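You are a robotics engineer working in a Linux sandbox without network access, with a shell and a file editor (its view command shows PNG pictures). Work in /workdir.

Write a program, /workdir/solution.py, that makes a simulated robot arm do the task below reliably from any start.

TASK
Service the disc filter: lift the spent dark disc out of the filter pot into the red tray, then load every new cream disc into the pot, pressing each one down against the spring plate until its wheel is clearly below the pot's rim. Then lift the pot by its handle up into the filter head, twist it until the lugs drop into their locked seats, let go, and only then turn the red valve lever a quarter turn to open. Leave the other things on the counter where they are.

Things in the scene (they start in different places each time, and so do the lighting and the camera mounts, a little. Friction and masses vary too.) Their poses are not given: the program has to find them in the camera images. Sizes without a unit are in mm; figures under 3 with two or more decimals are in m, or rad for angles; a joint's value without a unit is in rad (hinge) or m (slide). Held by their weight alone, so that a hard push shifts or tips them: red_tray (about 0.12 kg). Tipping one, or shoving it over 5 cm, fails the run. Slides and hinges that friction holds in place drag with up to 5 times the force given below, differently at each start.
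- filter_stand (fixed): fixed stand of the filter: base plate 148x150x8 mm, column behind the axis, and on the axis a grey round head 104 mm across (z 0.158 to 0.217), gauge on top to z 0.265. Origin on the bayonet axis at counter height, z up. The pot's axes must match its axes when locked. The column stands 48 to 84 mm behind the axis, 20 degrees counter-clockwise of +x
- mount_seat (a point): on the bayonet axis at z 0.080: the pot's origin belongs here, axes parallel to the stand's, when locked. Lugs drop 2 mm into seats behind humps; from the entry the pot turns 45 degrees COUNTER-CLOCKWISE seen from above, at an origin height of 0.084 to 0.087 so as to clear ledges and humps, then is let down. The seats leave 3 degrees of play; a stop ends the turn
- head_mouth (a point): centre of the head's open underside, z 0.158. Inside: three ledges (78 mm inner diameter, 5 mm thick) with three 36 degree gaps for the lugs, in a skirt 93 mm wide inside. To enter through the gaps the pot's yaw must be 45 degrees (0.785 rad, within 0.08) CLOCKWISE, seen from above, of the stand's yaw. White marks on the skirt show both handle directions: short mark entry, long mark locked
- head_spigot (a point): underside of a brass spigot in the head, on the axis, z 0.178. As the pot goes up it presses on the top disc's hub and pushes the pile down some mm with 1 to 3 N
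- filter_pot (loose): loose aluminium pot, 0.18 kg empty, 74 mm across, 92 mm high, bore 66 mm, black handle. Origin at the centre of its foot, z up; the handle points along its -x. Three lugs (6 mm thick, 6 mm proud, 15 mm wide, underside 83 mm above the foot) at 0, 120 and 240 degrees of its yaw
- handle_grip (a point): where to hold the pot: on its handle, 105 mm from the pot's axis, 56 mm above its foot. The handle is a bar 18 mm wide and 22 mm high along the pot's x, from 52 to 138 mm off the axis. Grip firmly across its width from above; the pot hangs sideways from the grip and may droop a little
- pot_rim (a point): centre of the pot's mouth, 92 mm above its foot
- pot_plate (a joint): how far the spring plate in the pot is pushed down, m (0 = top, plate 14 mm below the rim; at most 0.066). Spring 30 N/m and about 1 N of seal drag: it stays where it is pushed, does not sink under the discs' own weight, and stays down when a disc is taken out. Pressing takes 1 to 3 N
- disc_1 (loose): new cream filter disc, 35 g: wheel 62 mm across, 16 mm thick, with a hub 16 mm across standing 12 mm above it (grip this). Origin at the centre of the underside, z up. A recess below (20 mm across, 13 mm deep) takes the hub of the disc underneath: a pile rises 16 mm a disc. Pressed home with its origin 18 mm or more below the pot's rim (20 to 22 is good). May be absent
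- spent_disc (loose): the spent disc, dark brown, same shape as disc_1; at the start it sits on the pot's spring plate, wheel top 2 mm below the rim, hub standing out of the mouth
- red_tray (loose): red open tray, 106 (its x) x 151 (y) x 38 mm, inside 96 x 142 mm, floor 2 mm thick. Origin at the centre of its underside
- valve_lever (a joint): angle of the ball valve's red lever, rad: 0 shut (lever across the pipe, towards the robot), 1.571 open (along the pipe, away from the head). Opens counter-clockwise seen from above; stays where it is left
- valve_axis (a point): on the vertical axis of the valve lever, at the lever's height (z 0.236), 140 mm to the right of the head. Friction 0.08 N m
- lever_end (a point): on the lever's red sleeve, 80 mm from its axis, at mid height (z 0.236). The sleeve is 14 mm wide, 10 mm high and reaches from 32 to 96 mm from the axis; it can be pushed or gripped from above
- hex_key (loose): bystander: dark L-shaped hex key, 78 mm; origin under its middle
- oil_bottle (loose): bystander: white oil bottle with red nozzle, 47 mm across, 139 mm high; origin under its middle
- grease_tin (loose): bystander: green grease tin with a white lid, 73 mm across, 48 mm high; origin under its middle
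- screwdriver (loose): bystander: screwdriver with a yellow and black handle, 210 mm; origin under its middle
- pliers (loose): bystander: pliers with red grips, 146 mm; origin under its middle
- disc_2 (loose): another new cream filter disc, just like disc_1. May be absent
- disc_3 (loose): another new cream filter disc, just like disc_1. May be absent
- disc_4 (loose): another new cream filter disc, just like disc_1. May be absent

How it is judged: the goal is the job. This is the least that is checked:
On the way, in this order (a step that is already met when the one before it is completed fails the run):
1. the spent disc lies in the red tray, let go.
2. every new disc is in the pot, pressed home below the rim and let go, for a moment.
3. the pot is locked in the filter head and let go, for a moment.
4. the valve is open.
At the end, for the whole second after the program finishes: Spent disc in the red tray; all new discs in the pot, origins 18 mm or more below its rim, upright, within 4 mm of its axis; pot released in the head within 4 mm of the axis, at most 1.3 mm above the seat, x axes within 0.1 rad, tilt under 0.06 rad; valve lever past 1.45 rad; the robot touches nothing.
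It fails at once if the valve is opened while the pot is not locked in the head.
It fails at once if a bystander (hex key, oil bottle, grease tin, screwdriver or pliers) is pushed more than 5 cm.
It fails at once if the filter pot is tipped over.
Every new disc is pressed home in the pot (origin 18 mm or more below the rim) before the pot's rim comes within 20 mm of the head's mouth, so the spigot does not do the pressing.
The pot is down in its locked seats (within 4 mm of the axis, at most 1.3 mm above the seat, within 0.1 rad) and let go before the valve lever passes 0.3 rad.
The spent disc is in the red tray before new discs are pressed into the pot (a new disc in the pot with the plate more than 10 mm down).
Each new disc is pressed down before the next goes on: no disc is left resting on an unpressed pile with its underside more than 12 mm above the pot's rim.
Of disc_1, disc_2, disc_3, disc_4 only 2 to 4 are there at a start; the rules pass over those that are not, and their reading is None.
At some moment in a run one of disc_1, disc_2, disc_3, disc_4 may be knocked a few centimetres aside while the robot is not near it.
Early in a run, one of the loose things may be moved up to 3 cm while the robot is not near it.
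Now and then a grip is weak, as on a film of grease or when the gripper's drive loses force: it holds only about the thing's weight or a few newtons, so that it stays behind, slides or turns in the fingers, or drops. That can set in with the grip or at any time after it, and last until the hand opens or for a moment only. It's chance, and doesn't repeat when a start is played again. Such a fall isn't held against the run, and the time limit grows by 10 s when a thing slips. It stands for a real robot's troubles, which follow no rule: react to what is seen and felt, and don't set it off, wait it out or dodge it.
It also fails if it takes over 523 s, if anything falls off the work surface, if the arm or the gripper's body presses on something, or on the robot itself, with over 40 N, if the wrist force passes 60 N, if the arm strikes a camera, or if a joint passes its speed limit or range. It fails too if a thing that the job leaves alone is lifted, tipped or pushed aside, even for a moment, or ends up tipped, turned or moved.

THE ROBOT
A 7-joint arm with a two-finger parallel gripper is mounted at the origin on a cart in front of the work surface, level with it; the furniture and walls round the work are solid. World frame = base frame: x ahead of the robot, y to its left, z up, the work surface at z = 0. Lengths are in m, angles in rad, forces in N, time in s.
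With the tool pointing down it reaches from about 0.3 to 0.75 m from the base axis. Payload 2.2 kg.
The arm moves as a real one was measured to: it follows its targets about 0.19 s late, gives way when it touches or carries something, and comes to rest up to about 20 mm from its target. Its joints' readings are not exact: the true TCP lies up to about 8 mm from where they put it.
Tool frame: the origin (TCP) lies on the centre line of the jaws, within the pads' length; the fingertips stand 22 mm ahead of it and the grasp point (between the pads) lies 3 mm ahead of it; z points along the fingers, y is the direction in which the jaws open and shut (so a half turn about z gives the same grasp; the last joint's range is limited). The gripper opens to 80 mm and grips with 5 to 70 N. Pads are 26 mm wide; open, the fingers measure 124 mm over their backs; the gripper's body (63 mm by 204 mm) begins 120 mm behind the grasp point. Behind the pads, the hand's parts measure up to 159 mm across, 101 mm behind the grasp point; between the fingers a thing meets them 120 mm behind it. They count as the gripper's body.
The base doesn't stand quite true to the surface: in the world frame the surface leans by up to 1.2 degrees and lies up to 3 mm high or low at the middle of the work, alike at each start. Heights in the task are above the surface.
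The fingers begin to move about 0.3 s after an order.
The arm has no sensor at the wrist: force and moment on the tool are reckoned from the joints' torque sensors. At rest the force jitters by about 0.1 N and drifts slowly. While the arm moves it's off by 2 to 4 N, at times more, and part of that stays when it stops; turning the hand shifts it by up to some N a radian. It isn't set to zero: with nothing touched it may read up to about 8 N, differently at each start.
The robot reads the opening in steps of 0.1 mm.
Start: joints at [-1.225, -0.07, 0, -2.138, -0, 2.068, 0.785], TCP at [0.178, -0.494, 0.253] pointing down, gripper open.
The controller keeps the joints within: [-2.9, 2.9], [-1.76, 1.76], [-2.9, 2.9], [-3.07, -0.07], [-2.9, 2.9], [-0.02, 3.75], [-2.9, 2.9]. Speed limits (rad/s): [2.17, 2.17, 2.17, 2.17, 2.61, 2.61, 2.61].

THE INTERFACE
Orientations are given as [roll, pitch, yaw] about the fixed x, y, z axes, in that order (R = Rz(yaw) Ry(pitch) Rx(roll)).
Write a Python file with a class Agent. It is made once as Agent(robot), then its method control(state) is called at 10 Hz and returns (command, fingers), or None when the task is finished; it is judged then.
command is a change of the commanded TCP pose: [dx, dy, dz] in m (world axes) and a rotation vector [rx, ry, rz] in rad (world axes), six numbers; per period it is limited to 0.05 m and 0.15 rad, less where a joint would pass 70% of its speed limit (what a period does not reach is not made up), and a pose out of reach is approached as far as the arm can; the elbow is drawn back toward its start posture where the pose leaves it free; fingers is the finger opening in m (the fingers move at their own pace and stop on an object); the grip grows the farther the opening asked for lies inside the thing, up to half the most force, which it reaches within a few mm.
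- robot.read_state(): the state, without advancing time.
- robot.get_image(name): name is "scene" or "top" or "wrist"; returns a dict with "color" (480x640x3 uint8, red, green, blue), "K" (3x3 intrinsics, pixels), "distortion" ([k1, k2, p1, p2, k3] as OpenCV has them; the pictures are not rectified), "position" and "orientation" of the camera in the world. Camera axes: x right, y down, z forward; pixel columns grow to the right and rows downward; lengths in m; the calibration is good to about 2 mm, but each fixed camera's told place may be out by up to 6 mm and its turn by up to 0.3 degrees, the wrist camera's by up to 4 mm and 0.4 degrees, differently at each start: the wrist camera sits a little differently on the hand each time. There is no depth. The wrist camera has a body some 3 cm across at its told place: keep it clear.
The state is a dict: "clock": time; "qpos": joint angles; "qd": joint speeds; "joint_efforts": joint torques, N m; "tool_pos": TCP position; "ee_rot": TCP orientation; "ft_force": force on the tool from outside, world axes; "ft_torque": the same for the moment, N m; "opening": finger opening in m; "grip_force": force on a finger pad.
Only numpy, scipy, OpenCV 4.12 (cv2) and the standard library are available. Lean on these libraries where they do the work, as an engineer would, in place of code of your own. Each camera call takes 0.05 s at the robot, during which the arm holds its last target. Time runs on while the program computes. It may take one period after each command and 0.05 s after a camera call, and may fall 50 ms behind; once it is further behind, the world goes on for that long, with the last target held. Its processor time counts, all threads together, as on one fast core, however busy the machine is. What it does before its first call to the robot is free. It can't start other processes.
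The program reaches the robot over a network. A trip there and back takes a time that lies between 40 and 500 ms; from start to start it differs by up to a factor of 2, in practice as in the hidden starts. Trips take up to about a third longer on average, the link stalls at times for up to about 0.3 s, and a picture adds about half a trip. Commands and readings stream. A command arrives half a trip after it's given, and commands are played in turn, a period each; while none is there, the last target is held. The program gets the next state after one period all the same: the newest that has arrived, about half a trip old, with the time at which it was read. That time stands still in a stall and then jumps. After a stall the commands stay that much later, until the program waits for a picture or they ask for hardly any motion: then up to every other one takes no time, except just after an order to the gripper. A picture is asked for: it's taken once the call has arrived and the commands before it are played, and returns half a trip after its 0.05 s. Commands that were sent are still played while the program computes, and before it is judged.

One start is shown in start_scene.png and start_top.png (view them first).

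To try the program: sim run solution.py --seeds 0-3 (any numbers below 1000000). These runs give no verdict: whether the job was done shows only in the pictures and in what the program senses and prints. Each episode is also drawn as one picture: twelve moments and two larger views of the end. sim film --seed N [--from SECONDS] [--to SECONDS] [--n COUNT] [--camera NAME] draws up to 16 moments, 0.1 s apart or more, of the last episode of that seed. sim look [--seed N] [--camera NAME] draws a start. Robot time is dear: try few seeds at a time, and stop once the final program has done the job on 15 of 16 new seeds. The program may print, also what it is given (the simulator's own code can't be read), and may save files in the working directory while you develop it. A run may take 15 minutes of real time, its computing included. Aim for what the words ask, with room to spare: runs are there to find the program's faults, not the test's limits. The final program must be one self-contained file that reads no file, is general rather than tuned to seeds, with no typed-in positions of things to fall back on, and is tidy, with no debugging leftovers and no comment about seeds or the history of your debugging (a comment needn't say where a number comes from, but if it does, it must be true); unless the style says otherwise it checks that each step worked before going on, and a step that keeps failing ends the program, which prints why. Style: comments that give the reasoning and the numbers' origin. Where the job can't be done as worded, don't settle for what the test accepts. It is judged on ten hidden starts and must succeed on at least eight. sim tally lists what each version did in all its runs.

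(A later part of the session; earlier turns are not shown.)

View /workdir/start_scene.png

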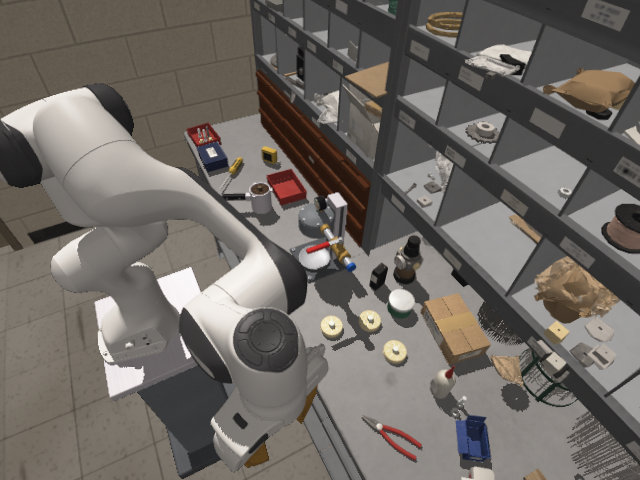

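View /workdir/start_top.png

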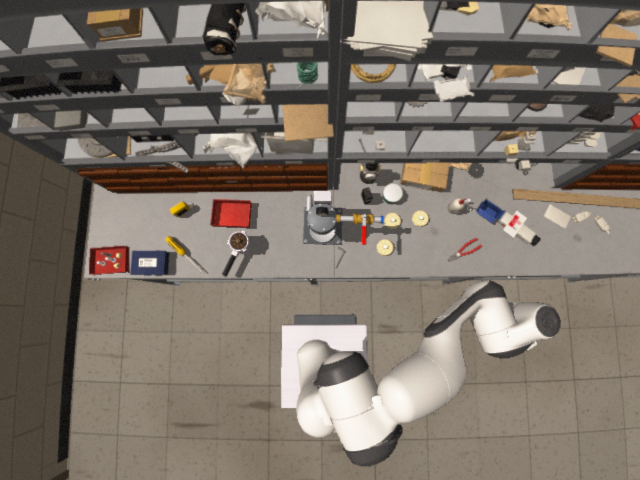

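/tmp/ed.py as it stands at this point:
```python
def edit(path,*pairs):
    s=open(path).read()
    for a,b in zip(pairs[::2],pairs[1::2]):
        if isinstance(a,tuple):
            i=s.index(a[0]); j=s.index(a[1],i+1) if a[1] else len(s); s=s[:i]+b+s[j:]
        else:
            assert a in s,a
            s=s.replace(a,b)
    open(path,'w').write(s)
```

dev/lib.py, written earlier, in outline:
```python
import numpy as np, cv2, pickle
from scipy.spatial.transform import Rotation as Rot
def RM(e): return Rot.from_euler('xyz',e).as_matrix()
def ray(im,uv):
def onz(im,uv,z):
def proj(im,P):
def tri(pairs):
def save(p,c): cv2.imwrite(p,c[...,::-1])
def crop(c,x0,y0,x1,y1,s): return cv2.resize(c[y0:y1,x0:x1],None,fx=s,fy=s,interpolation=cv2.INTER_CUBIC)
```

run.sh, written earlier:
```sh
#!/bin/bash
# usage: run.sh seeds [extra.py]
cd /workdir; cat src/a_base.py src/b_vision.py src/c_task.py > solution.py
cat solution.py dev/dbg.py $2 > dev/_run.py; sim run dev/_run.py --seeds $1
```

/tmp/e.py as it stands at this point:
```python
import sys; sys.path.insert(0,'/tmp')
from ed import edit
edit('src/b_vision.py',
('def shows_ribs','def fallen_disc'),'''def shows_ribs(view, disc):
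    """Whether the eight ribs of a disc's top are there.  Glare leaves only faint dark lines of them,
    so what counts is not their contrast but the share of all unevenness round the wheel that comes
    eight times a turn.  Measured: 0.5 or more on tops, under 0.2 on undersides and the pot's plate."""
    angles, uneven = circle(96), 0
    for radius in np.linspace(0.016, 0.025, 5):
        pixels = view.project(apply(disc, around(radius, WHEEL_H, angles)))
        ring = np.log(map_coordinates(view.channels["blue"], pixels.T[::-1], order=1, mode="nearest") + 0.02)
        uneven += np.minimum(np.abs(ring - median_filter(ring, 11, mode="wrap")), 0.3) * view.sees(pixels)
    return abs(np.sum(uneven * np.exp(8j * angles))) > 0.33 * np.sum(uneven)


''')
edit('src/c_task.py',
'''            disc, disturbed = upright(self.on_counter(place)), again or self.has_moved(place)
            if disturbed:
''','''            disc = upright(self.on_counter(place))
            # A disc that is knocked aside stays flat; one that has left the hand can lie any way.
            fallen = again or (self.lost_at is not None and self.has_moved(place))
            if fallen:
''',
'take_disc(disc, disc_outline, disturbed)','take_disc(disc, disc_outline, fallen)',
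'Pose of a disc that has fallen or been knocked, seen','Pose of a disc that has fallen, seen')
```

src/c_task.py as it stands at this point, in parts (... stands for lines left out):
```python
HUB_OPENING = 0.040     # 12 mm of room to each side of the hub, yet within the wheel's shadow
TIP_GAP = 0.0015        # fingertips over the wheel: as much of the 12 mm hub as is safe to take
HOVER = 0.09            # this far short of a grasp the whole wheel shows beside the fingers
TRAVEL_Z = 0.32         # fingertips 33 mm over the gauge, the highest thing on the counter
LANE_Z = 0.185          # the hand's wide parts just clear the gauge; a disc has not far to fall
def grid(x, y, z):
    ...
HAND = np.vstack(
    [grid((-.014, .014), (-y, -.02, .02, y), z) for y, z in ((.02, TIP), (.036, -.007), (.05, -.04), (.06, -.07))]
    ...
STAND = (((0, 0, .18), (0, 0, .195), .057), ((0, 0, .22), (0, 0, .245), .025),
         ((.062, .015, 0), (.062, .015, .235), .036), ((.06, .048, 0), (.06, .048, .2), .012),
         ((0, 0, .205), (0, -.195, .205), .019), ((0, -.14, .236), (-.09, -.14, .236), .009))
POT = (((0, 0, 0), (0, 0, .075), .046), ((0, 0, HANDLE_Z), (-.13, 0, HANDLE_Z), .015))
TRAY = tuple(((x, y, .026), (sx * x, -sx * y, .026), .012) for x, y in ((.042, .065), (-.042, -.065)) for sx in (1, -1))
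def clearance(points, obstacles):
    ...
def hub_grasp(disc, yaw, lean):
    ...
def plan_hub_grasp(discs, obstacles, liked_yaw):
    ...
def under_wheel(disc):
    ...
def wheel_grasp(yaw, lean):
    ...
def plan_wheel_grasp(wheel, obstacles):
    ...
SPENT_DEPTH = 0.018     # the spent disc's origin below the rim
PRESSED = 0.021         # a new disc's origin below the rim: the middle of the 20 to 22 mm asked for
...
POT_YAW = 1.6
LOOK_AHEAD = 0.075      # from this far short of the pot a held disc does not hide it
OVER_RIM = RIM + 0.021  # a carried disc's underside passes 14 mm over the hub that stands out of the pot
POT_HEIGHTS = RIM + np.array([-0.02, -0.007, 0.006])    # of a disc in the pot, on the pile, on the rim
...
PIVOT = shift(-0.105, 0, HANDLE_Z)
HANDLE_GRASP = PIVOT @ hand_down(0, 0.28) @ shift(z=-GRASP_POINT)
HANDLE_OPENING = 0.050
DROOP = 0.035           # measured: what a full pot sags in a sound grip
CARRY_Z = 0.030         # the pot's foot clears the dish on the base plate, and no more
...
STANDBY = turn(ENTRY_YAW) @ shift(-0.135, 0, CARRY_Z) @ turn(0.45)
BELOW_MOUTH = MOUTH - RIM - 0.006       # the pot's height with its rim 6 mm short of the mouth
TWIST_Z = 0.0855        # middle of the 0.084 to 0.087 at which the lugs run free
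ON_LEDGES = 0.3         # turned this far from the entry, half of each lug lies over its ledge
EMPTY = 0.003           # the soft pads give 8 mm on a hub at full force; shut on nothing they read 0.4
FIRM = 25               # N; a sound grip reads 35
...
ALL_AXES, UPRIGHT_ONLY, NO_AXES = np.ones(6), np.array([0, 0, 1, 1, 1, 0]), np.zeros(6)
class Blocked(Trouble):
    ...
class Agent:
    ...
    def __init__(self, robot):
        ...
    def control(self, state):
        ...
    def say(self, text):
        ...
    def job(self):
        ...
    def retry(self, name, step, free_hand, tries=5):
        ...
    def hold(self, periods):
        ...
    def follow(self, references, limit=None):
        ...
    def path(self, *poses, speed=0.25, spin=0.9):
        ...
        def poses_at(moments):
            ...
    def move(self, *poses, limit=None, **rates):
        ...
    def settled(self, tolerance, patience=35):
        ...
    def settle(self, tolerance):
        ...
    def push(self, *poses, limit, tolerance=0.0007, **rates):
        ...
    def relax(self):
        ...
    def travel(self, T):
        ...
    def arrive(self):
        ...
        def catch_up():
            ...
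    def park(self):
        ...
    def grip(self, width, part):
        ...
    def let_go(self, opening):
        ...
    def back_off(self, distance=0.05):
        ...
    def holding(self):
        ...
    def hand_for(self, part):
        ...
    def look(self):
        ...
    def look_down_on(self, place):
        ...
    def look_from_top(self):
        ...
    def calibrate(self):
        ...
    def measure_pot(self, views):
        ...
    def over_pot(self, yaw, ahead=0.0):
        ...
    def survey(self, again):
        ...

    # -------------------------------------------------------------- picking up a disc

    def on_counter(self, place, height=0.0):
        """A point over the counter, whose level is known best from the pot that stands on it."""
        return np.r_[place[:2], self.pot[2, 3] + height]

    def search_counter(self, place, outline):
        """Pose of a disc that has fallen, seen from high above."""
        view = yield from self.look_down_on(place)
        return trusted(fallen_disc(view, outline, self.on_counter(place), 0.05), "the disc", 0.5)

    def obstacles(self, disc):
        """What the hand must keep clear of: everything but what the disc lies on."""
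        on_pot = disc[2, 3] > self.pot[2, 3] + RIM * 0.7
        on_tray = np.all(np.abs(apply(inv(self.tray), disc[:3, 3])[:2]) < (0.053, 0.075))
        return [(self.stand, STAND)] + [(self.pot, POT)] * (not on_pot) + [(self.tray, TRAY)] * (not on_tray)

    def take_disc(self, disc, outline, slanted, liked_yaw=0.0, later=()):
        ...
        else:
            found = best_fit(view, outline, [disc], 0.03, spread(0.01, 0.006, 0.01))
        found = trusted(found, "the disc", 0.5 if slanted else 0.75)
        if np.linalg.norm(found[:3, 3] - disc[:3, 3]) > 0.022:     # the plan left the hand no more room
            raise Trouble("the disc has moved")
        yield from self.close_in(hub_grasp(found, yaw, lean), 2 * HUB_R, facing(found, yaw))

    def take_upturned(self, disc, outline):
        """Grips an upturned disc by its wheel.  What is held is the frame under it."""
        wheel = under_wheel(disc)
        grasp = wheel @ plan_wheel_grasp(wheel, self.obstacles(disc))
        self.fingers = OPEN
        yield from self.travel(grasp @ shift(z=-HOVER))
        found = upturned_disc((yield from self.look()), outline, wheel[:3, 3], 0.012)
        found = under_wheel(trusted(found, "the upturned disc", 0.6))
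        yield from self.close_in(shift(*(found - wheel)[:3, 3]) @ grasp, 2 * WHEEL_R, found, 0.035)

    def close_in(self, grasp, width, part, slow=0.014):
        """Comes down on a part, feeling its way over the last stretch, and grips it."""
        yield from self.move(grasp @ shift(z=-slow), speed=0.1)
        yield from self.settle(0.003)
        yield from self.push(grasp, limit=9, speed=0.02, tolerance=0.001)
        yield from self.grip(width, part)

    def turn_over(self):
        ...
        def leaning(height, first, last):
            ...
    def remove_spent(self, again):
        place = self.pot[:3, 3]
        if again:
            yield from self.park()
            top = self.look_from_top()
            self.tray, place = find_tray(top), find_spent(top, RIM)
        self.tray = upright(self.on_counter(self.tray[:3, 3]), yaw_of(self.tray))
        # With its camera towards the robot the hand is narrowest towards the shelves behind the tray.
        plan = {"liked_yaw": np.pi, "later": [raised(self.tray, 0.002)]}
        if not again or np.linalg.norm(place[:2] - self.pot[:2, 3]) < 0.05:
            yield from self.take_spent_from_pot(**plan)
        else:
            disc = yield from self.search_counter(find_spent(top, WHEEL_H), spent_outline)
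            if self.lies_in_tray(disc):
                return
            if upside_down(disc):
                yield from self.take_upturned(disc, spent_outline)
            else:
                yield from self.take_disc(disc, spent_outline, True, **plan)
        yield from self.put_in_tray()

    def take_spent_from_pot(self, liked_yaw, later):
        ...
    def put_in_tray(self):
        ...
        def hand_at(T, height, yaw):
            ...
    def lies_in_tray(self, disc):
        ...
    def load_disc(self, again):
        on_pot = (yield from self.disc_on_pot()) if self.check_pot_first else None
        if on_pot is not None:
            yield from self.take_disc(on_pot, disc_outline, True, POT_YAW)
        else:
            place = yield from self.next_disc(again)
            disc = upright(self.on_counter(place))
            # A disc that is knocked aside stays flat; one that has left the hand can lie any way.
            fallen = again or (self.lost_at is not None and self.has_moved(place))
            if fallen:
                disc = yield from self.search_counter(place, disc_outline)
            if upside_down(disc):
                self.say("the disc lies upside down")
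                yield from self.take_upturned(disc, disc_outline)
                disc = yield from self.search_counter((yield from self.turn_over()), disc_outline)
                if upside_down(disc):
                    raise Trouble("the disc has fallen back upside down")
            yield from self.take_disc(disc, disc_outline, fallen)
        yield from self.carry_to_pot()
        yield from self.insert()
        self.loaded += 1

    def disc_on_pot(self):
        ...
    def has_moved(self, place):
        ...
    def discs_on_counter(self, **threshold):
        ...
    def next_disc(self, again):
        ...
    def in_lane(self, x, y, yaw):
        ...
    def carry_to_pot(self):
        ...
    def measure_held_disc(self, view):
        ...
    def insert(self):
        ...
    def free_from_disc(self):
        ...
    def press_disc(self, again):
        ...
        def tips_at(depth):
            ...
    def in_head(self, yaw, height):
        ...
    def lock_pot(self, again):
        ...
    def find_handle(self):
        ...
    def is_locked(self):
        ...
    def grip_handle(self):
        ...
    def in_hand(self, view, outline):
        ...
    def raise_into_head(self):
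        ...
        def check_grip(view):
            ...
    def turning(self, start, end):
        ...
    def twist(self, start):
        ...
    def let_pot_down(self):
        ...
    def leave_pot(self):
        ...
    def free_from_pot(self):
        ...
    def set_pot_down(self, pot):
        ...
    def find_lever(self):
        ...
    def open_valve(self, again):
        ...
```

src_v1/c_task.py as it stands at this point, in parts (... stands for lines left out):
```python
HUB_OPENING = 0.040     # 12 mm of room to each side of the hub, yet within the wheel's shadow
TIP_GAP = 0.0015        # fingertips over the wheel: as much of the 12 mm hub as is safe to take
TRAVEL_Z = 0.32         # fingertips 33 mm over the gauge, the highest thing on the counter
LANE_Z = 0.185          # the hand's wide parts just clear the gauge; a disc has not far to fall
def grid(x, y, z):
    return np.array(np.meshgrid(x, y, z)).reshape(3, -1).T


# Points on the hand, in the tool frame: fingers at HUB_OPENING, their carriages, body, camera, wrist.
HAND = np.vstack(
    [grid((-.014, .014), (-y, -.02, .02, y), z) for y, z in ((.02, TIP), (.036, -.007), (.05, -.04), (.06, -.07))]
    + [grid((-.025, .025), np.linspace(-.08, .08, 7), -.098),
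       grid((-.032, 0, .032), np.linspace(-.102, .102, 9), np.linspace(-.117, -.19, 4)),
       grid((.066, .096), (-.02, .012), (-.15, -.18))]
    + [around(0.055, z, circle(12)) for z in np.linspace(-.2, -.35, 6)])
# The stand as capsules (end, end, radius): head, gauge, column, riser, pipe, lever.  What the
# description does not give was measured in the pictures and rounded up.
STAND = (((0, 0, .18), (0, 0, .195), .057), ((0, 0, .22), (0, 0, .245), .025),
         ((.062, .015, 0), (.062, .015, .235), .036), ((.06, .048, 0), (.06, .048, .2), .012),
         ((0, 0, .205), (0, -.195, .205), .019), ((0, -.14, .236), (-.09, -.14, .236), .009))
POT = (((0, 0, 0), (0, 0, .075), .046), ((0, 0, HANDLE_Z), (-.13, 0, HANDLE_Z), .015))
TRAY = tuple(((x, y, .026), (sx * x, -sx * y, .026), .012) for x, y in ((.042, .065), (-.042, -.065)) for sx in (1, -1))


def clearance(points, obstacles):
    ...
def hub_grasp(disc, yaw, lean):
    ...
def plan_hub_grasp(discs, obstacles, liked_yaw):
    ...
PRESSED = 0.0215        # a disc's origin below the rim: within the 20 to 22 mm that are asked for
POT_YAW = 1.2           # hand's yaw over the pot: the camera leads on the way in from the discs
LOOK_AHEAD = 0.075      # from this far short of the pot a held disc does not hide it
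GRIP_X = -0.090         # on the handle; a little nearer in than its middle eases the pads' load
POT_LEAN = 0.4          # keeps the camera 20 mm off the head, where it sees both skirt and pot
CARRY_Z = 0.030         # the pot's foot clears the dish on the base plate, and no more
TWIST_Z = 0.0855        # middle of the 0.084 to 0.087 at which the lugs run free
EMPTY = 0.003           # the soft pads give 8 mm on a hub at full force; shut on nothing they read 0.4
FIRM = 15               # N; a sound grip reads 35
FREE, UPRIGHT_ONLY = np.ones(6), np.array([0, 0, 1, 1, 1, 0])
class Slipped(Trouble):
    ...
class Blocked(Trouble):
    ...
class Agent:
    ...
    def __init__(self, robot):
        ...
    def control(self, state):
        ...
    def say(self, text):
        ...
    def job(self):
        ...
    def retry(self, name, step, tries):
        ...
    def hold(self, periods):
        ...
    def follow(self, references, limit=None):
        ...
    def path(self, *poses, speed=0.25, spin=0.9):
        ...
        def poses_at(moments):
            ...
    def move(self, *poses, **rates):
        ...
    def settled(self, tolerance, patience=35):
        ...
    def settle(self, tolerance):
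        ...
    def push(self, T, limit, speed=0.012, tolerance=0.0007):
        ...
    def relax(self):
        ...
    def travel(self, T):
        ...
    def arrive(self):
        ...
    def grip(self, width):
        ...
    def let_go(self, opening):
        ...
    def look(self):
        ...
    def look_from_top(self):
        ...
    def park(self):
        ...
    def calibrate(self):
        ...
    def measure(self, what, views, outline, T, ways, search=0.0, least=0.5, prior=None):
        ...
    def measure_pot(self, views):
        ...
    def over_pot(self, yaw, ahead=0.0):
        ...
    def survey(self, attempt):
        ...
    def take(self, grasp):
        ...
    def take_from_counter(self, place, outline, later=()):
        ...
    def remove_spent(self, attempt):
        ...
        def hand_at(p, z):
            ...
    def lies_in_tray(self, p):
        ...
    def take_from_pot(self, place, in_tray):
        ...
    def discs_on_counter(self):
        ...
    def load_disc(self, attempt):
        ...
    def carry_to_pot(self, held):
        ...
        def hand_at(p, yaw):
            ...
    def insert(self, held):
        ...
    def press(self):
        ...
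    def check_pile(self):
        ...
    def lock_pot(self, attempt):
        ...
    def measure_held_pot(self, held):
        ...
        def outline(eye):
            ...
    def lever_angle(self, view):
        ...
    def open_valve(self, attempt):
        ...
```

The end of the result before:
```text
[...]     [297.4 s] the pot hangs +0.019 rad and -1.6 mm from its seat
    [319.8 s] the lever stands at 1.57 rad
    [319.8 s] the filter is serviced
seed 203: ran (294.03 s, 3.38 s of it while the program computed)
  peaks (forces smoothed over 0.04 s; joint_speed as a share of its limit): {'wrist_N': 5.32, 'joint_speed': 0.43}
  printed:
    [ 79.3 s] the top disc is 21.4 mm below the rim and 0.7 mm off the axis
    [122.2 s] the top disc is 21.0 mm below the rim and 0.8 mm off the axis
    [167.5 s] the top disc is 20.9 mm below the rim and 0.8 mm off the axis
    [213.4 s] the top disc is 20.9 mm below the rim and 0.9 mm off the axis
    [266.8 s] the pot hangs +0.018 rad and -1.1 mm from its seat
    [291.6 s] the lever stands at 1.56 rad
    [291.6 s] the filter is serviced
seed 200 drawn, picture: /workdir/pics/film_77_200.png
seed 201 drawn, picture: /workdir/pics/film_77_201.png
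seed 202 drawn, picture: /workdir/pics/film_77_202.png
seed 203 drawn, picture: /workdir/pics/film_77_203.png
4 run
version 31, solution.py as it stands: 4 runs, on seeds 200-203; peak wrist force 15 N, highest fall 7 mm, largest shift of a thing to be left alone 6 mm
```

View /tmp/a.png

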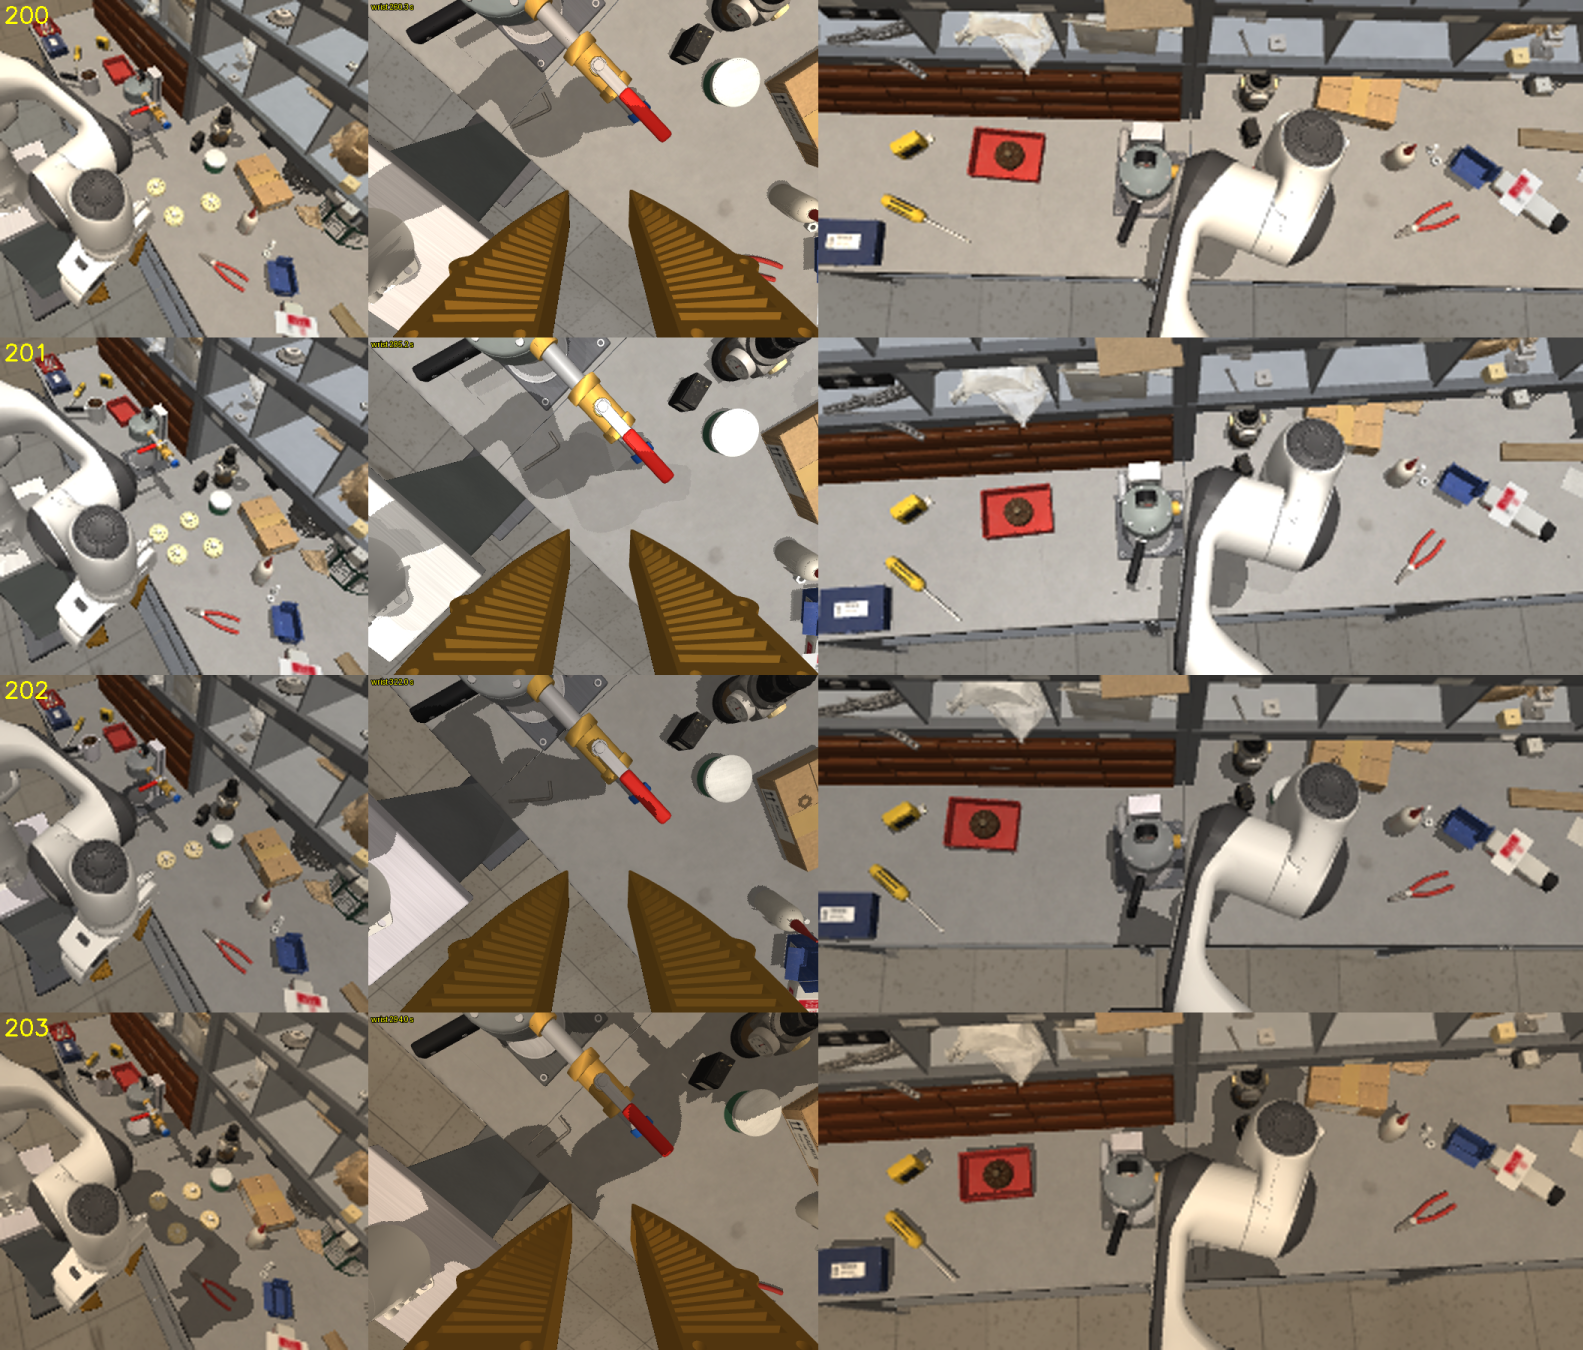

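```bash
cd /workdir && sim film --seed 202 --from 85 --to 103 --n 16 --camera wrist;  sim film --seed 202 --from 104 --to 164 --n 16 --camera wrist
```

View /workdir/pics/part_9_202.png

View /workdir/pics/part_10_202.png

```text
picture: /workdir/pics/part_9_202.png
picture: /workdir/pics/part_10_202.png
```

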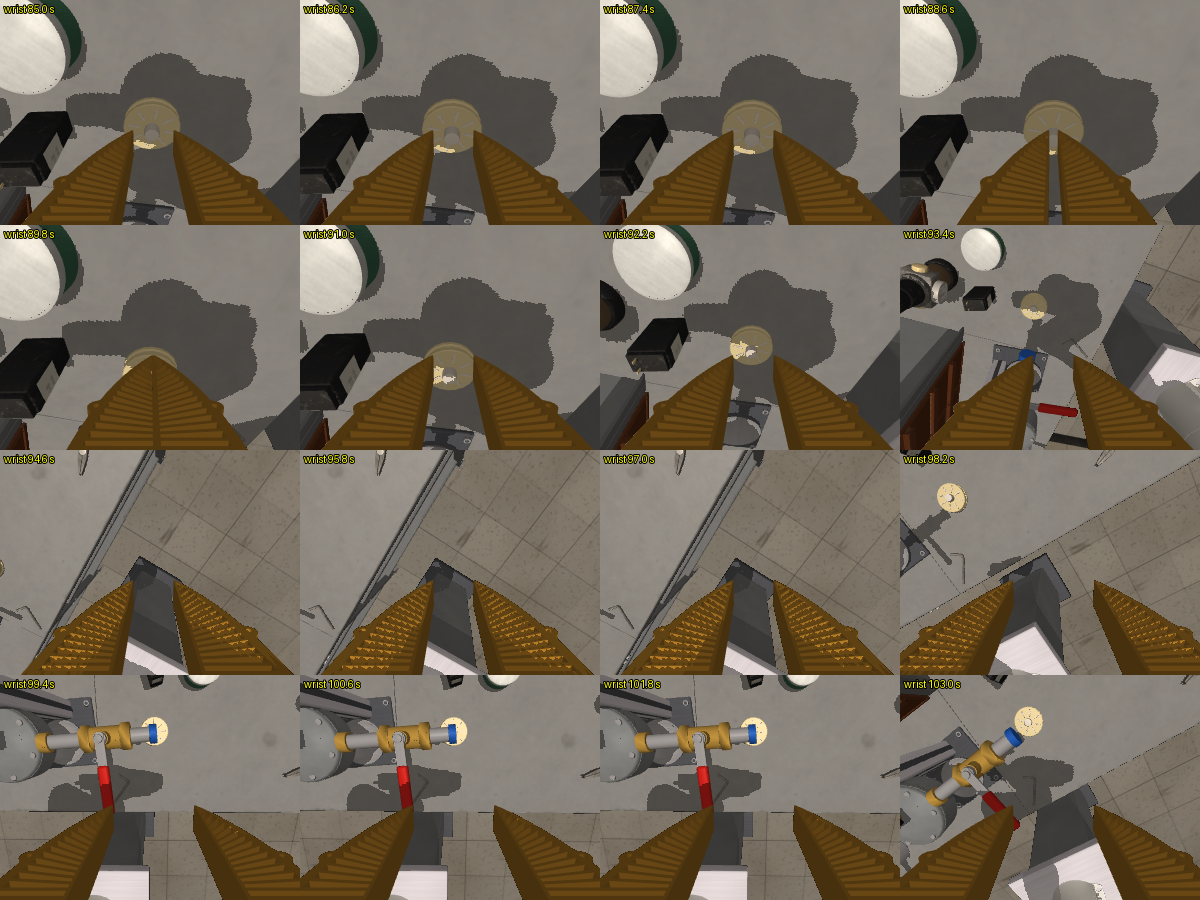

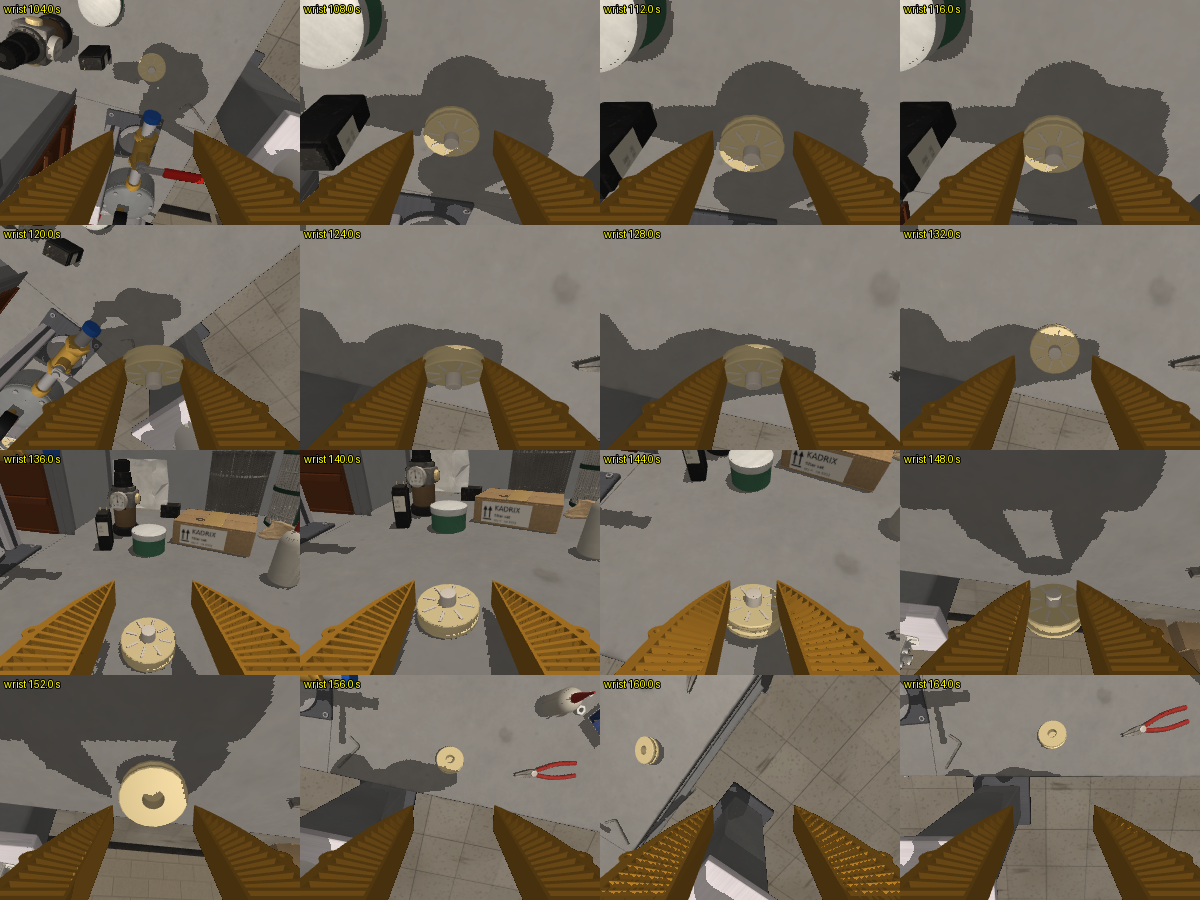

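```bash
cd /workdir && cat > /tmp/e.py <<'EOF'
import sys; sys.path.insert(0,'/tmp')
from ed import edit
edit('src/c_task.py',
('    def search_counter','    def obstacles'),'''    def search_counter(self, place, outline):
        """Pose of a disc that has fallen, seen from high above, or from aside if the pipe is over it."""
        under_pipe = np.linalg.norm((place - apply(self.stand, PIPE_END))[:2]) < 0.08
        view = yield from self.look_down_on(place - (0, 0.1 * under_pipe, 0))
        return trusted(fallen_disc(view, outline, self.on_counter(place), 0.05), "the disc", 0.5)

''',
('    def take_upturned','    def close_in'),'''    def take_fallen(self, disc, outline, **plan):
        """Grips a fallen disc by its hub or, if a look from close by confirms that it is upside down,
        by its wheel.  Tells whether it was the wheel; what is held then is the frame under it."""
        if upside_down(disc):
            wheel = under_wheel(disc)
            grasp = wheel @ plan_wheel_grasp(wheel, self.obstacles(disc))
            self.fingers = OPEN
            yield from self.travel(grasp @ shift(z=-HOVER))
            disc = trusted(fallen_disc((yield from self.look()), outline, wheel[:3, 3], 0.012), "the disc", 0.6)
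            if upside_down(disc):
                self.say("the disc lies upside down")
                found = under_wheel(disc)
                yield from self.close_in(shift(*(found - wheel)[:3, 3]) @ grasp, 2 * WHEEL_R, found, 0.035)
                return True
        yield from self.take_disc(disc, outline, True, **plan)
        return False

''',
'''            if upside_down(disc):
                yield from self.take_upturned(disc, spent_outline)
            else:
                yield from self.take_disc(disc, spent_outline, True, **plan)
''','''            yield from self.take_fallen(disc, spent_outline, **plan)
''',
('            disc = upright(self.on_counter(place))\n','        yield from self.carry_to_pot()'),
'''            # A disc that is knocked aside stays flat; one that has left the hand can lie any way.
            if again or (self.lost_at is not None and self.has_moved(place)):
                disc = yield from self.search_counter(place, disc_outline)
                if (yield from self.take_fallen(disc, disc_outline)):
                    disc = yield from self.search_counter((yield from self.turn_over()), disc_outline)
                    if upside_down(disc):
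                        raise Trouble("the disc has fallen back upside down")
                    yield from self.take_disc(disc, disc_outline, True)
            else:
                yield from self.take_disc(upright(self.on_counter(place)), disc_outline, False)
''',
'((0, 0, .205), (0, -.195, .205), .019)','((0, 0, .205), PIPE_END, .019)',
'STAND = (((0, 0, .18)','PIPE_END = (0, -.195, .205)\nSTAND = (((0, 0, .18)')
EOF
python3 /tmp/e.py; cat > dev/x_stop.py <<'EOF'
_A5=Agent
class Agent(_A5):
    def lock_pot(s,again): raise GiveUp('test ends'); yield
_p=plan_hub_grasp
def plan_hub_grasp(*a):
    r=_p(*a); print('plan',np.round(r,2),np.round(apply(inv(_A[0].stand),a[0][0][:3,3]),3)); return r
EOF
dev/run.sh 202 dev/x_stop.py; cat dev/show.py
```

```text
seed 202: ran (118.98 s, 1.77 s of it while the program computed)
  peaks (forces smoothed over 0.04 s; joint_speed as a share of its limit): {'wrist_N': 1.93, 'joint_speed': 0.4}
  printed:
    [  6.9 s] finding the parts: done
    plan [ 3.14 -0.15] [-0.044  0.329  0.076]
    [ 30.6 s] taking out the spent disc: done
    plan [-1.57  0.  ] [-0.078 -0.268 -0.   ]
    [ 64.4 s] loading disc 1 of 2: done
    [ 72.7 s] the top disc is 20.7 mm below the rim and 0.5 mm off the axis
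    [ 72.7 s] pressing disc 1 of 2: done
    plan [-1.31 -0.3 ] [ 0.011 -0.232  0.   ]
    [106.8 s] loading disc 2 of 2: done
    [116.7 s] the top disc is 20.6 mm below the rim and 1.7 mm off the axis
    [116.7 s] pressing disc 2 of 2: done
    [116.7 s] giving up: test ends
    r_251930
seed 202 drawn, picture: /workdir/pics/film_78_202.png
1 run
import sys; sys.path.insert(0,'/workdir/dev')
from lib import *
L=pickle.load(open('/workdir/data/r_%s.pkl'%sys.argv[1],'rb')); mode=sys.argv[2]
t0,t1=(float(sys.argv[3]),float(sys.argv[4])) if len(sys.argv)>3 else (0,1e9)
if mode in('fits','list'):
    T=[]
    for t,name,T0,T1,sup,cnt,vis,*_ in L['fits']:
        if not t0<=t<=t1: continue
        print('%5.1f %-16s'%(t,name),(T1[:3,3]*1e3).round(1),Rot.from_matrix(T1[:3,:3]).as_euler('xyz').round(3),'d',((T1-T0)[:3,3]*1e3).round(1),'%.2f'%sup,cnt)
        for vid,px,ok in vis[-1:]:
            im=L['views'][vid][0]['color']; 
            if not len(px): continue
            c=(px.min(0)+px.max(0))/2; w=max(np.ptp(px,axis=0).max()+40,120); s=470/w
            o=cv2.warpAffine(im,np.array([[s,0,235-s*c[0]],[0,s,235-s*c[1]]]),(470,470),flags=cv2.INTER_CUBIC)
            for p,k in zip(px,ok): cv2.circle(o,tuple(((p-c)*s+235).round().astype(int)),1,(0,255,0) if k else (255,0,255),-1)
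            cv2.putText(o,'%.0f %s'%(t,name),(3,15),0,.55,(0,255,255),2); T.append(o)
    if mode=='fits':
        T=T[:16]; T+=[T[0]*0]*(-len(T)%4); save('/tmp/a.png',np.vstack([np.hstack(T[i:i+4]) for i in range(0,len(T),4)]))
if mode=='views':
    T=[cv2.putText(v[0]['color'].copy(),'%.0f'%v[4],(3,20),0,.7,(0,255,255),2) for v in L['views'] if t0<=v[4]<=t1][:12]
    T+=[T[0]*0]*(-len(T)%3); save('/tmp/a.png',np.vstack([np.hstack(T[i:i+3]) for i in range(0,len(T),3)]))
if mode=='log':
    n=int(sys.argv[5]) if len(sys.argv)>5 else 4
    for k,(st,T,b,f,name,c) in enumerate(L['log']):
        if t0<=st['clock']<=t1 and k%n==0:
            print('%5.1f'%st['clock'],(T[:3,3]*1e3).round(1),'e',((st['tool_pos']-T[:3,3])*1e3).round(1),(Rot.from_matrix(RM(st['ee_rot'])@T[:3,:3].T).as_rotvec()*1e3).round().astype(int),'b',(b[:3]*1e3).round(1),'F',st['ft_force'].round(1),'%.1f %.0f'%(st['opening']*1e3,st['grip_force']),name[-28:])
```

```bash
cd /workdir && python3 dev/show.py 251930 log 84 102 3; python3 dev/show.py 251930 list 80 112;  python3 dev/show.py 251930 views 78 112; for i in 250173 250343 239493 231461 260905 251930; do python3 - $i <<'EOF'
import sys; sys.path.insert(0,'/workdir/dev')
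from lib import *
L=pickle.load(open('/workdir/data/r_%s.pkl'%sys.argv[1],'rb')); prev=''
for k,(st,T,b,f,name,c) in enumerate(L['log']):
    if 'take_disc/close_in/grip' in prev and 'grip' not in name:
        print(sys.argv[1],'%.0f'%st['clock'],'lean %.2f'%-Rot.from_matrix(T[:3,:3]).as_euler('xyz')[1],[round(L['log'][k+j][0]['opening']*1e3,1) for j in (0,5,10,20,50,90)])
    prev=name
EOF
done
```

View /tmp/a.png

```text
 84.0 [ 527.7 -208.    49. ] e [ 0.8 -2.6 10.1] [ 0  0 -1] b [ 0.2 -1.   0.6] F [-1.2 -3.5  5.6] 40.0 0 ke_disc/close_in/push/follow
 84.3 [ 527.6 -207.7   48. ] e [ 0.4 -1.3  6.2] [ 0 -1 -1] b [ 0.2 -1.3  0.7] F [-1.4 -2.7  5.4] 40.0 0 ke_disc/close_in/push/follow
 84.6 [ 527.6 -207.7   48. ] e [-0.  -0.1  1.9] [ 0  0 -1] b [ 0.2 -1.3  0.6] F [-1.5 -3.   6.4] 40.0 0 ke_disc/close_in/push/follow
 84.9 [ 527.6 -207.7   48. ] e [-0.1 -0.1  0.9] [ 1 -1  0] b [ 0.2 -1.3  0.5] F [-1.8 -3.1  6.4] 40.0 0 ke_disc/close_in/push/follow
 85.2 [ 527.6 -207.7   48. ] e [-0.1 -0.2  1.1] [ 1 -1  0] b [ 0.2 -1.3  0.3] F [-2.  -2.7  6.2] 40.0 0 ke_disc/close_in/push/follow
 85.5 [ 527.6 -207.7   48. ] e [-0.  -0.1  1. ] [ 1 -1  0] b [ 0.2 -1.3 -0.1] F [-1.8 -3.   6.3] 40.0 0 ke_disc/close_in/push/follow
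 85.8 [ 527.6 -207.7   48. ] e [-0.  -0.2  0.9] [ 1 -1  0] b [ 0.2 -1.3 -0.1] F [-2.2 -3.   6.2] 40.0 0 ke_disc/close_in/push/follow
 86.1 [ 527.6 -207.7   48. ] e [-0.1 -0.1  0.5] [ 1 -1  0] b [ 0.2 -1.3 -0.1] F [-2.1 -2.9  6.6] 40.0 0 sc/close_in/grip/hold/follow
 86.4 [ 527.6 -207.7   48. ] e [-0.1 -0.1  0.4] [ 1 -1  0] b [ 0.2 -1.3 -0.2] F [-2.1 -2.5  6.6] 40.0 0 sc/close_in/grip/hold/follow
 86.7 [ 527.6 -207.7   48. ] e [-0.  -0.1  0.4] [ 1 -1  0] b [ 0.2 -1.3 -0.3] F [-2.1 -2.7  6.6] 25.9 0 sc/close_in/grip/hold/follow
 87.0 [ 527.6 -207.7   48. ] e [-0.  -0.2  0.4] [ 1 -1  0] b [ 0.2 -1.3 -0.3] F [-2.1 -2.7  6.4] 10.7 35 sc/close_in/grip/hold/follow
 87.3 [ 527.6 -207.7   49. ] e [ 0.  -0.2 -0.6] [ 1 -1  0] b [ 0.2 -1.3 -0.4] F [-1.9 -2.7  6.7] 10.7 35 isc/carry_to_pot/move/follow
 87.6 [ 527.7 -207.7   58. ] e [-0.1 -0.2 -9.6] [ 1 -1  0] b [ 0.2 -1.3 -0.4] F [-1.8 -3.1  6.5] 10.7 35 isc/carry_to_pot/move/follow
 87.9 [ 527.8 -207.8   67. ] e [ -0.    0.1 -18.4] [ 1 -1  0] b [ 0.2 -1.3 -0.4] F [-2.3 -2.7  5.9] 10.7 35 isc/carry_to_pot/move/follow
 88.2 [ 529.3 -213.    79.1] e [ -0.8   5.3 -23.8] [ 1 -2  0] b [ 0.2 -1.3 -0.4] F [-2.8 -3.6  1.9] 10.7 35 isc/carry_to_pot/move/follow
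 88.5 [ 533.4 -227.3  124.3] e [ -4.3  19.3 -58.7] [ 1 -4  0] b [ 0.2 -1.3 -0.4] F [-1.6 -2.8  0.4] 10.7 35 isc/carry_to_pot/move/follow
 88.8 [ 533.6 -227.9  184.9] e [  -4.5   18.2 -114. ] [ 1 -3  0] b [ 0.2 -1.3 -0.4] F [-1.4 -3.   0.7] 10.7 35 isc/carry_to_pot/move/follow
 89.1 [ 496.3 -238.9  185. ] e [ 36.3  17.1 -84.5] [100  27   2] b [ 0.2 -1.3 -0.4] F [-2.1 -3.   1.8] 10.7 35 isc/carry_to_pot/move/follow
 89.4 [ 443.  -254.1  185. ] e [ 93.   24.6 -22.8] [237  63   2] b [ 0.2 -1.3 -0.4] F [-1.3 -2.2  2.5] 10.7 35 isc/carry_to_pot/move/follow
 89.7 [ 411.9 -260.6  185. ] e [111.1  22.5   2.6] [240  66 -13] b [ 0.2 -1.3 -0.4] F [ 0.1 -1.3  4. ] 10.7 35 isc/carry_to_pot/move/follow
 90.0 [ 404.4 -254.9  185. ] e [72.2 -1.  -3.5] [ 115   55 -235] b [ 0.2 -1.3 -0.4] F [-1.2 -3.2  3.6] 10.7 35 isc/carry_to_pot/move/follow
 90.3 [ 399.9 -245.   185. ] e [ 21.9 -18.6  -1.3] [  18   23 -555] b [ 0.2 -1.3 -0.4] F [-1.4 -3.4  1.8] 10.7 35 isc/carry_to_pot/move/follow
 90.6 [ 396.8 -231.5  185. ] e [  6.4 -23.5   1.8] [   7   26 -780] b [ 0.2 -1.3 -0.4] F [-1.4 -3.3  2.4] 10.7 35 isc/carry_to_pot/move/follow
 90.9 [ 393.4 -212.1  185. ] e [  5.4 -34.1   0. ] [   4   26 -782] b [ 0.2 -1.3 -0.4] F [-1.5 -5.5  1.5] 10.7 35 isc/carry_to_pot/move/follow
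 91.2 [ 389.1 -188.   185. ] e [ 10.6 -48.9  -2.1] [  -1    7 -545] b [ 0.2 -1.3 -0.4] F [-3.3 -4.8  2.3] 10.7 35 isc/carry_to_pot/move/follow
 91.5 [ 383.6 -132.9  185. ] e [ 13.7 -89.5  -2.2] [  -2    7 -253] b [ 0.2 -1.3 -0.4] F [-2.3 -5.5  1.8] 10.7 35 isc/carry_to_pot/move/follow
 91.8 [379.9 -64.9 185. ] e [  14.5 -136.    -1.8] [ -1   7 -47] b [ 0.2 -1.3 -0.4] F [-4.5 -4.7  3.4] 10.7 35 isc/carry_to_pot/move/follow
 92.1 [378.4  -3.4 185. ] e [  12.1 -156.3   -2.2] [   1    6 -104] b [ 0.2 -1.3 -0.4] F [-3.5 -7.   2.6] 10.7 35 isc/carry_to_pot/move/follow
 92.4 [377.5  57.6 185. ] e [  11.3 -144.8   -1.8] [  -1    0 -323] b [ 0.2 -1.3 -0.4] F [-3.1 -5.9  2.9] 10.7 35 isc/carry_to_pot/move/follow
 92.7 [377.6 110.4 184.9] e [   7.  -134.1   -1. ] [  -1   -8 -498] b [ 0.2 -1.3 -0.4] F [-4.  -5.9  3.9] 10.7 35 isc/carry_to_pot/move/follow
 93.0 [383.9 157.7 182.4] e [  -3.6 -124.8    2.2] [  14  -34 -569] b [ 0.2 -1.3 -0.4] F [-2.3 -4.9  3. ] 10.7 35 isc/carry_to_pot/move/follow
 93.3 [397.  201.4 177.2] e [ -25.9 -110.3    7.2] [  61  -82 -569] b [ 0.2 -1.3 -0.4] F [-5.1 -4.4  1.9] 10.7 35 isc/carry_to_pot/move/follow
 93.6 [415.4 240.6 170.1] e [ -39.1 -103.7   16.2] [ 149 -111 -613] b [ 0.2 -1.3 -0.4] F [-4.6 -6.4  3.7] 10.7 35 isc/carry_to_pot/move/follow
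 93.9 [432.8 268.  163.4] e [-46.4 -88.7  18.6] [ 198  -88 -606] b [ 0.2 -1.3 -0.4] F [-2.8 -7.9  1.8] 10.7 35 isc/carry_to_pot/move/follow
 94.2 [437.4 274.2 161.7] e [-35.4 -54.3  14.6] [ 146  -46 -403] b [ 0.2 -1.3 -0.4] F [-2.5 -7.   3.6] 10.7 35 c/carry_to_pot/arrive/follow
 94.5 [437.4 274.2 161.7] e [-16.9 -20.8   6. ] [  60  -20 -156] b [ 0.2 -1.3 -0.4] F [-2.8 -6.2  4.5] 10.7 35 c/carry_to_pot/arrive/follow
 94.8 [437.4 274.2 161.7] e [-4.9 -0.7 -2.4] [ 10  -4 -16] b [ 0.2 -1.3 -0.4] F [-1.9 -7.4  2.7] 10.7 35 c/carry_to_pot/arrive/follow
 95.1 [437.4 274.2 161.7] e [-0.3 -1.4 -2.2] [ 4 -3 -7] b [ 0.7 -1.1  1. ] F [-3.2 -5.9  1.8] 10.7 35 c/carry_to_pot/arrive/follow
 95.4 [437.4 274.2 161.7] e [ 0.2 -1.9 -2.2] [ 0 -4 -4] b [ 0.5 -0.3  1.3] F [-3.1 -5.3  2.1] 10.7 35 c/carry_to_pot/arrive/follow
 95.7 [437.4 274.2 161.7] e [ 1.3 -2.4 -0.7] [-3 -4 -3] b [-0.1  0.4  1.4] F [-2.2 -6.2  1.9] 10.7 35 c/carry_to_pot/arrive/follow
 96.0 [437.4 274.2 161.7] e [ 1.2 -1.5  0. ] [-4 -4 -1] b [-0.3  0.4  1.4] F [-1.9 -6.2  1.7] 10.7 35 c/carry_to_pot/arrive/follow
 96.3 [437.4 274.2 161.7] e [ 0.7 -0.7  0.1] [-3 -3 -1] b [-0.3  0.4  1.4] F [-1.4 -7.1  1.3] 10.7 35 c/carry_to_pot/arrive/follow
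 96.6 [437.4 274.2 161.7] e [ 0.2 -0.3  0.1] [-3 -2  0] b [-0.3  0.4  1.4] F [-0.8 -7.5  1.9] 10.7 35 c/carry_to_pot/arrive/follow
 96.9 [437.4 274.2 161.7] e [ 0.2 -0.5  0.3] [-3 -1 -1] b [-0.3  0.5  1.3] F [-1.  -7.1  1.7] 10.7 35 disc/insert/look/hold/follow
 97.9 [437.2 280.8 161.6] e [ 0.1 -7.   0.5] [-3 -1 -1] b [-0.3  0.6  1.2] F [-0.5 -7.1  1.5] 10.7 35 load_disc/insert/move/follow
 98.2 [436.7 307.2 161.3] e [  0.6 -33.3   0.8] [-4 -3 -1] b [-0.3  0.6  1.2] F [-0.7 -6.9  1.7] 10.7 35 load_disc/insert/move/follow
 98.6 [436.1 337.9 160.9] e [  0.1 -56.1   1.9] [ 0 -5  1] b [-0.3  0.6  1.2] F [-1.1 -8.1  2.9] 10.7 35 load_disc/insert/move/follow
 98.8 [435.8 351.1 160.7] e [ -2.1 -43.7   2.7] [ 3 -6  4] b [-0.3  0.6  1.2] F [-2.5 -6.2  3.1] 10.7 35 load_disc/insert/move/follow
 99.1 [435.8 351.1 159.3] e [ -3.4 -15.9   3.2] [ 3 -5  6] b [-0.3  0.6  1.2] F [-3.3 -6.8  3.3] 10.7 35 load_disc/insert/move/follow
 99.5 [435.8 351.1 156.1] e [-2.2 -0.2  4.4] [ 3 -3  5] b [-0.3  0.6  1.2] F [-4.  -4.8  5.4] 10.7 35 load_disc/insert/move/follow
 99.8 [435.8 351.1 154. ] e [-1.2 -2.2  5.2] [-1 -3  1] b [0.4 0.7 1.8] F [-4.8 -3.6  5.3] 10.7 35 load_disc/insert/move/follow
100.0 [435.8 351.1 153.7] e [-1.5 -1.8  3.1] [-1 -1 -1] b [0.7 1.7 1.6] F [-4.4 -3.7  5.7] 10.7 35 ad_disc/insert/settle/follow
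100.3 [435.8 351.1 153.7] e [-0.2 -1.1  1.5] [-1  0 -2] b [0.7 1.7 1.6] F [-5.2 -4.3  5.2] 10.7 35 ad_disc/insert/settle/follow
100.6 [435.8 351.1 153.7] e [ 0.3 -0.1  1.3] [-1  0 -2] b [0.6 1.7 1.6] F [-4.7 -4.5  4.5] 10.7 35 ad_disc/insert/settle/follow
101.0 [435.8 351.1 153.7] e [ 0.2 -0.   1.3] [-1  0 -2] b [0.6 1.7 1. ] F [-4.6 -4.8  4.7] 10.7 35 ad_disc/insert/settle/follow
101.2 [435.8 351.1 153.7] e [ 0.2 -0.   1.3] [-1  0 -2] b [0.6 1.7 0.7] F [-4.9 -4.5  4.7] 10.7 35 ad_disc/insert/settle/follow
101.6 [435.8 351.1 153.7] e [0.3 0.2 0.8] [-1  0 -1] b [0.6 1.7 0.7] F [-4.4 -4.9  4.8] 10.7 35 ad_disc/insert/settle/follow
101.8 [435.8 351.1 153.7] e [0.3 0.2 0.4] [-1  0 -1] b [0.6 1.7 0.7] F [-4.  -5.1  5.4] 10.7 35 ad_disc/insert/settle/follow
 81.3 disc_outline     [ 527.1 -206.8    5.7] [0.003 0.007 0.   ] d [-0.4  0.1 -0.2] 0.98 122
 97.8 wheel_outline    [437.6 271.1 118.8] [-0.006  0.004  1.599] d [ 0.2 -0.5 -0.4] 1.00 59
 97.8 pot_outline      [435.8 348.3   6.5] [-0.   -0.   -0.27] d [-0.2  0.   0.6] 0.74 181
 97.8 stacked_outline  [435.8 349.   77.4] [-0.   -0.   -0.27] d [ 0.1 -0.2 -0.1] 0.86 98
260905 49 lean -0.01 [11.3, 11.3, 11.3, 11.3, 11.3, 11.3]
260905 89 lean -0.01 [11.3, 11.3, 11.3, 19.9, 40.0, 40.0]
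260905 114 lean -0.02 [11.4, 11.4, 11.4, 11.4, 11.4, 11.4]
251930 46 lean -0.00 [11.3, 11.3, 11.3, 11.3, 11.3, 11.3]
251930 87 lean -0.30 [10.7, 10.7, 10.7, 10.7, 10.7, 10.7]
```

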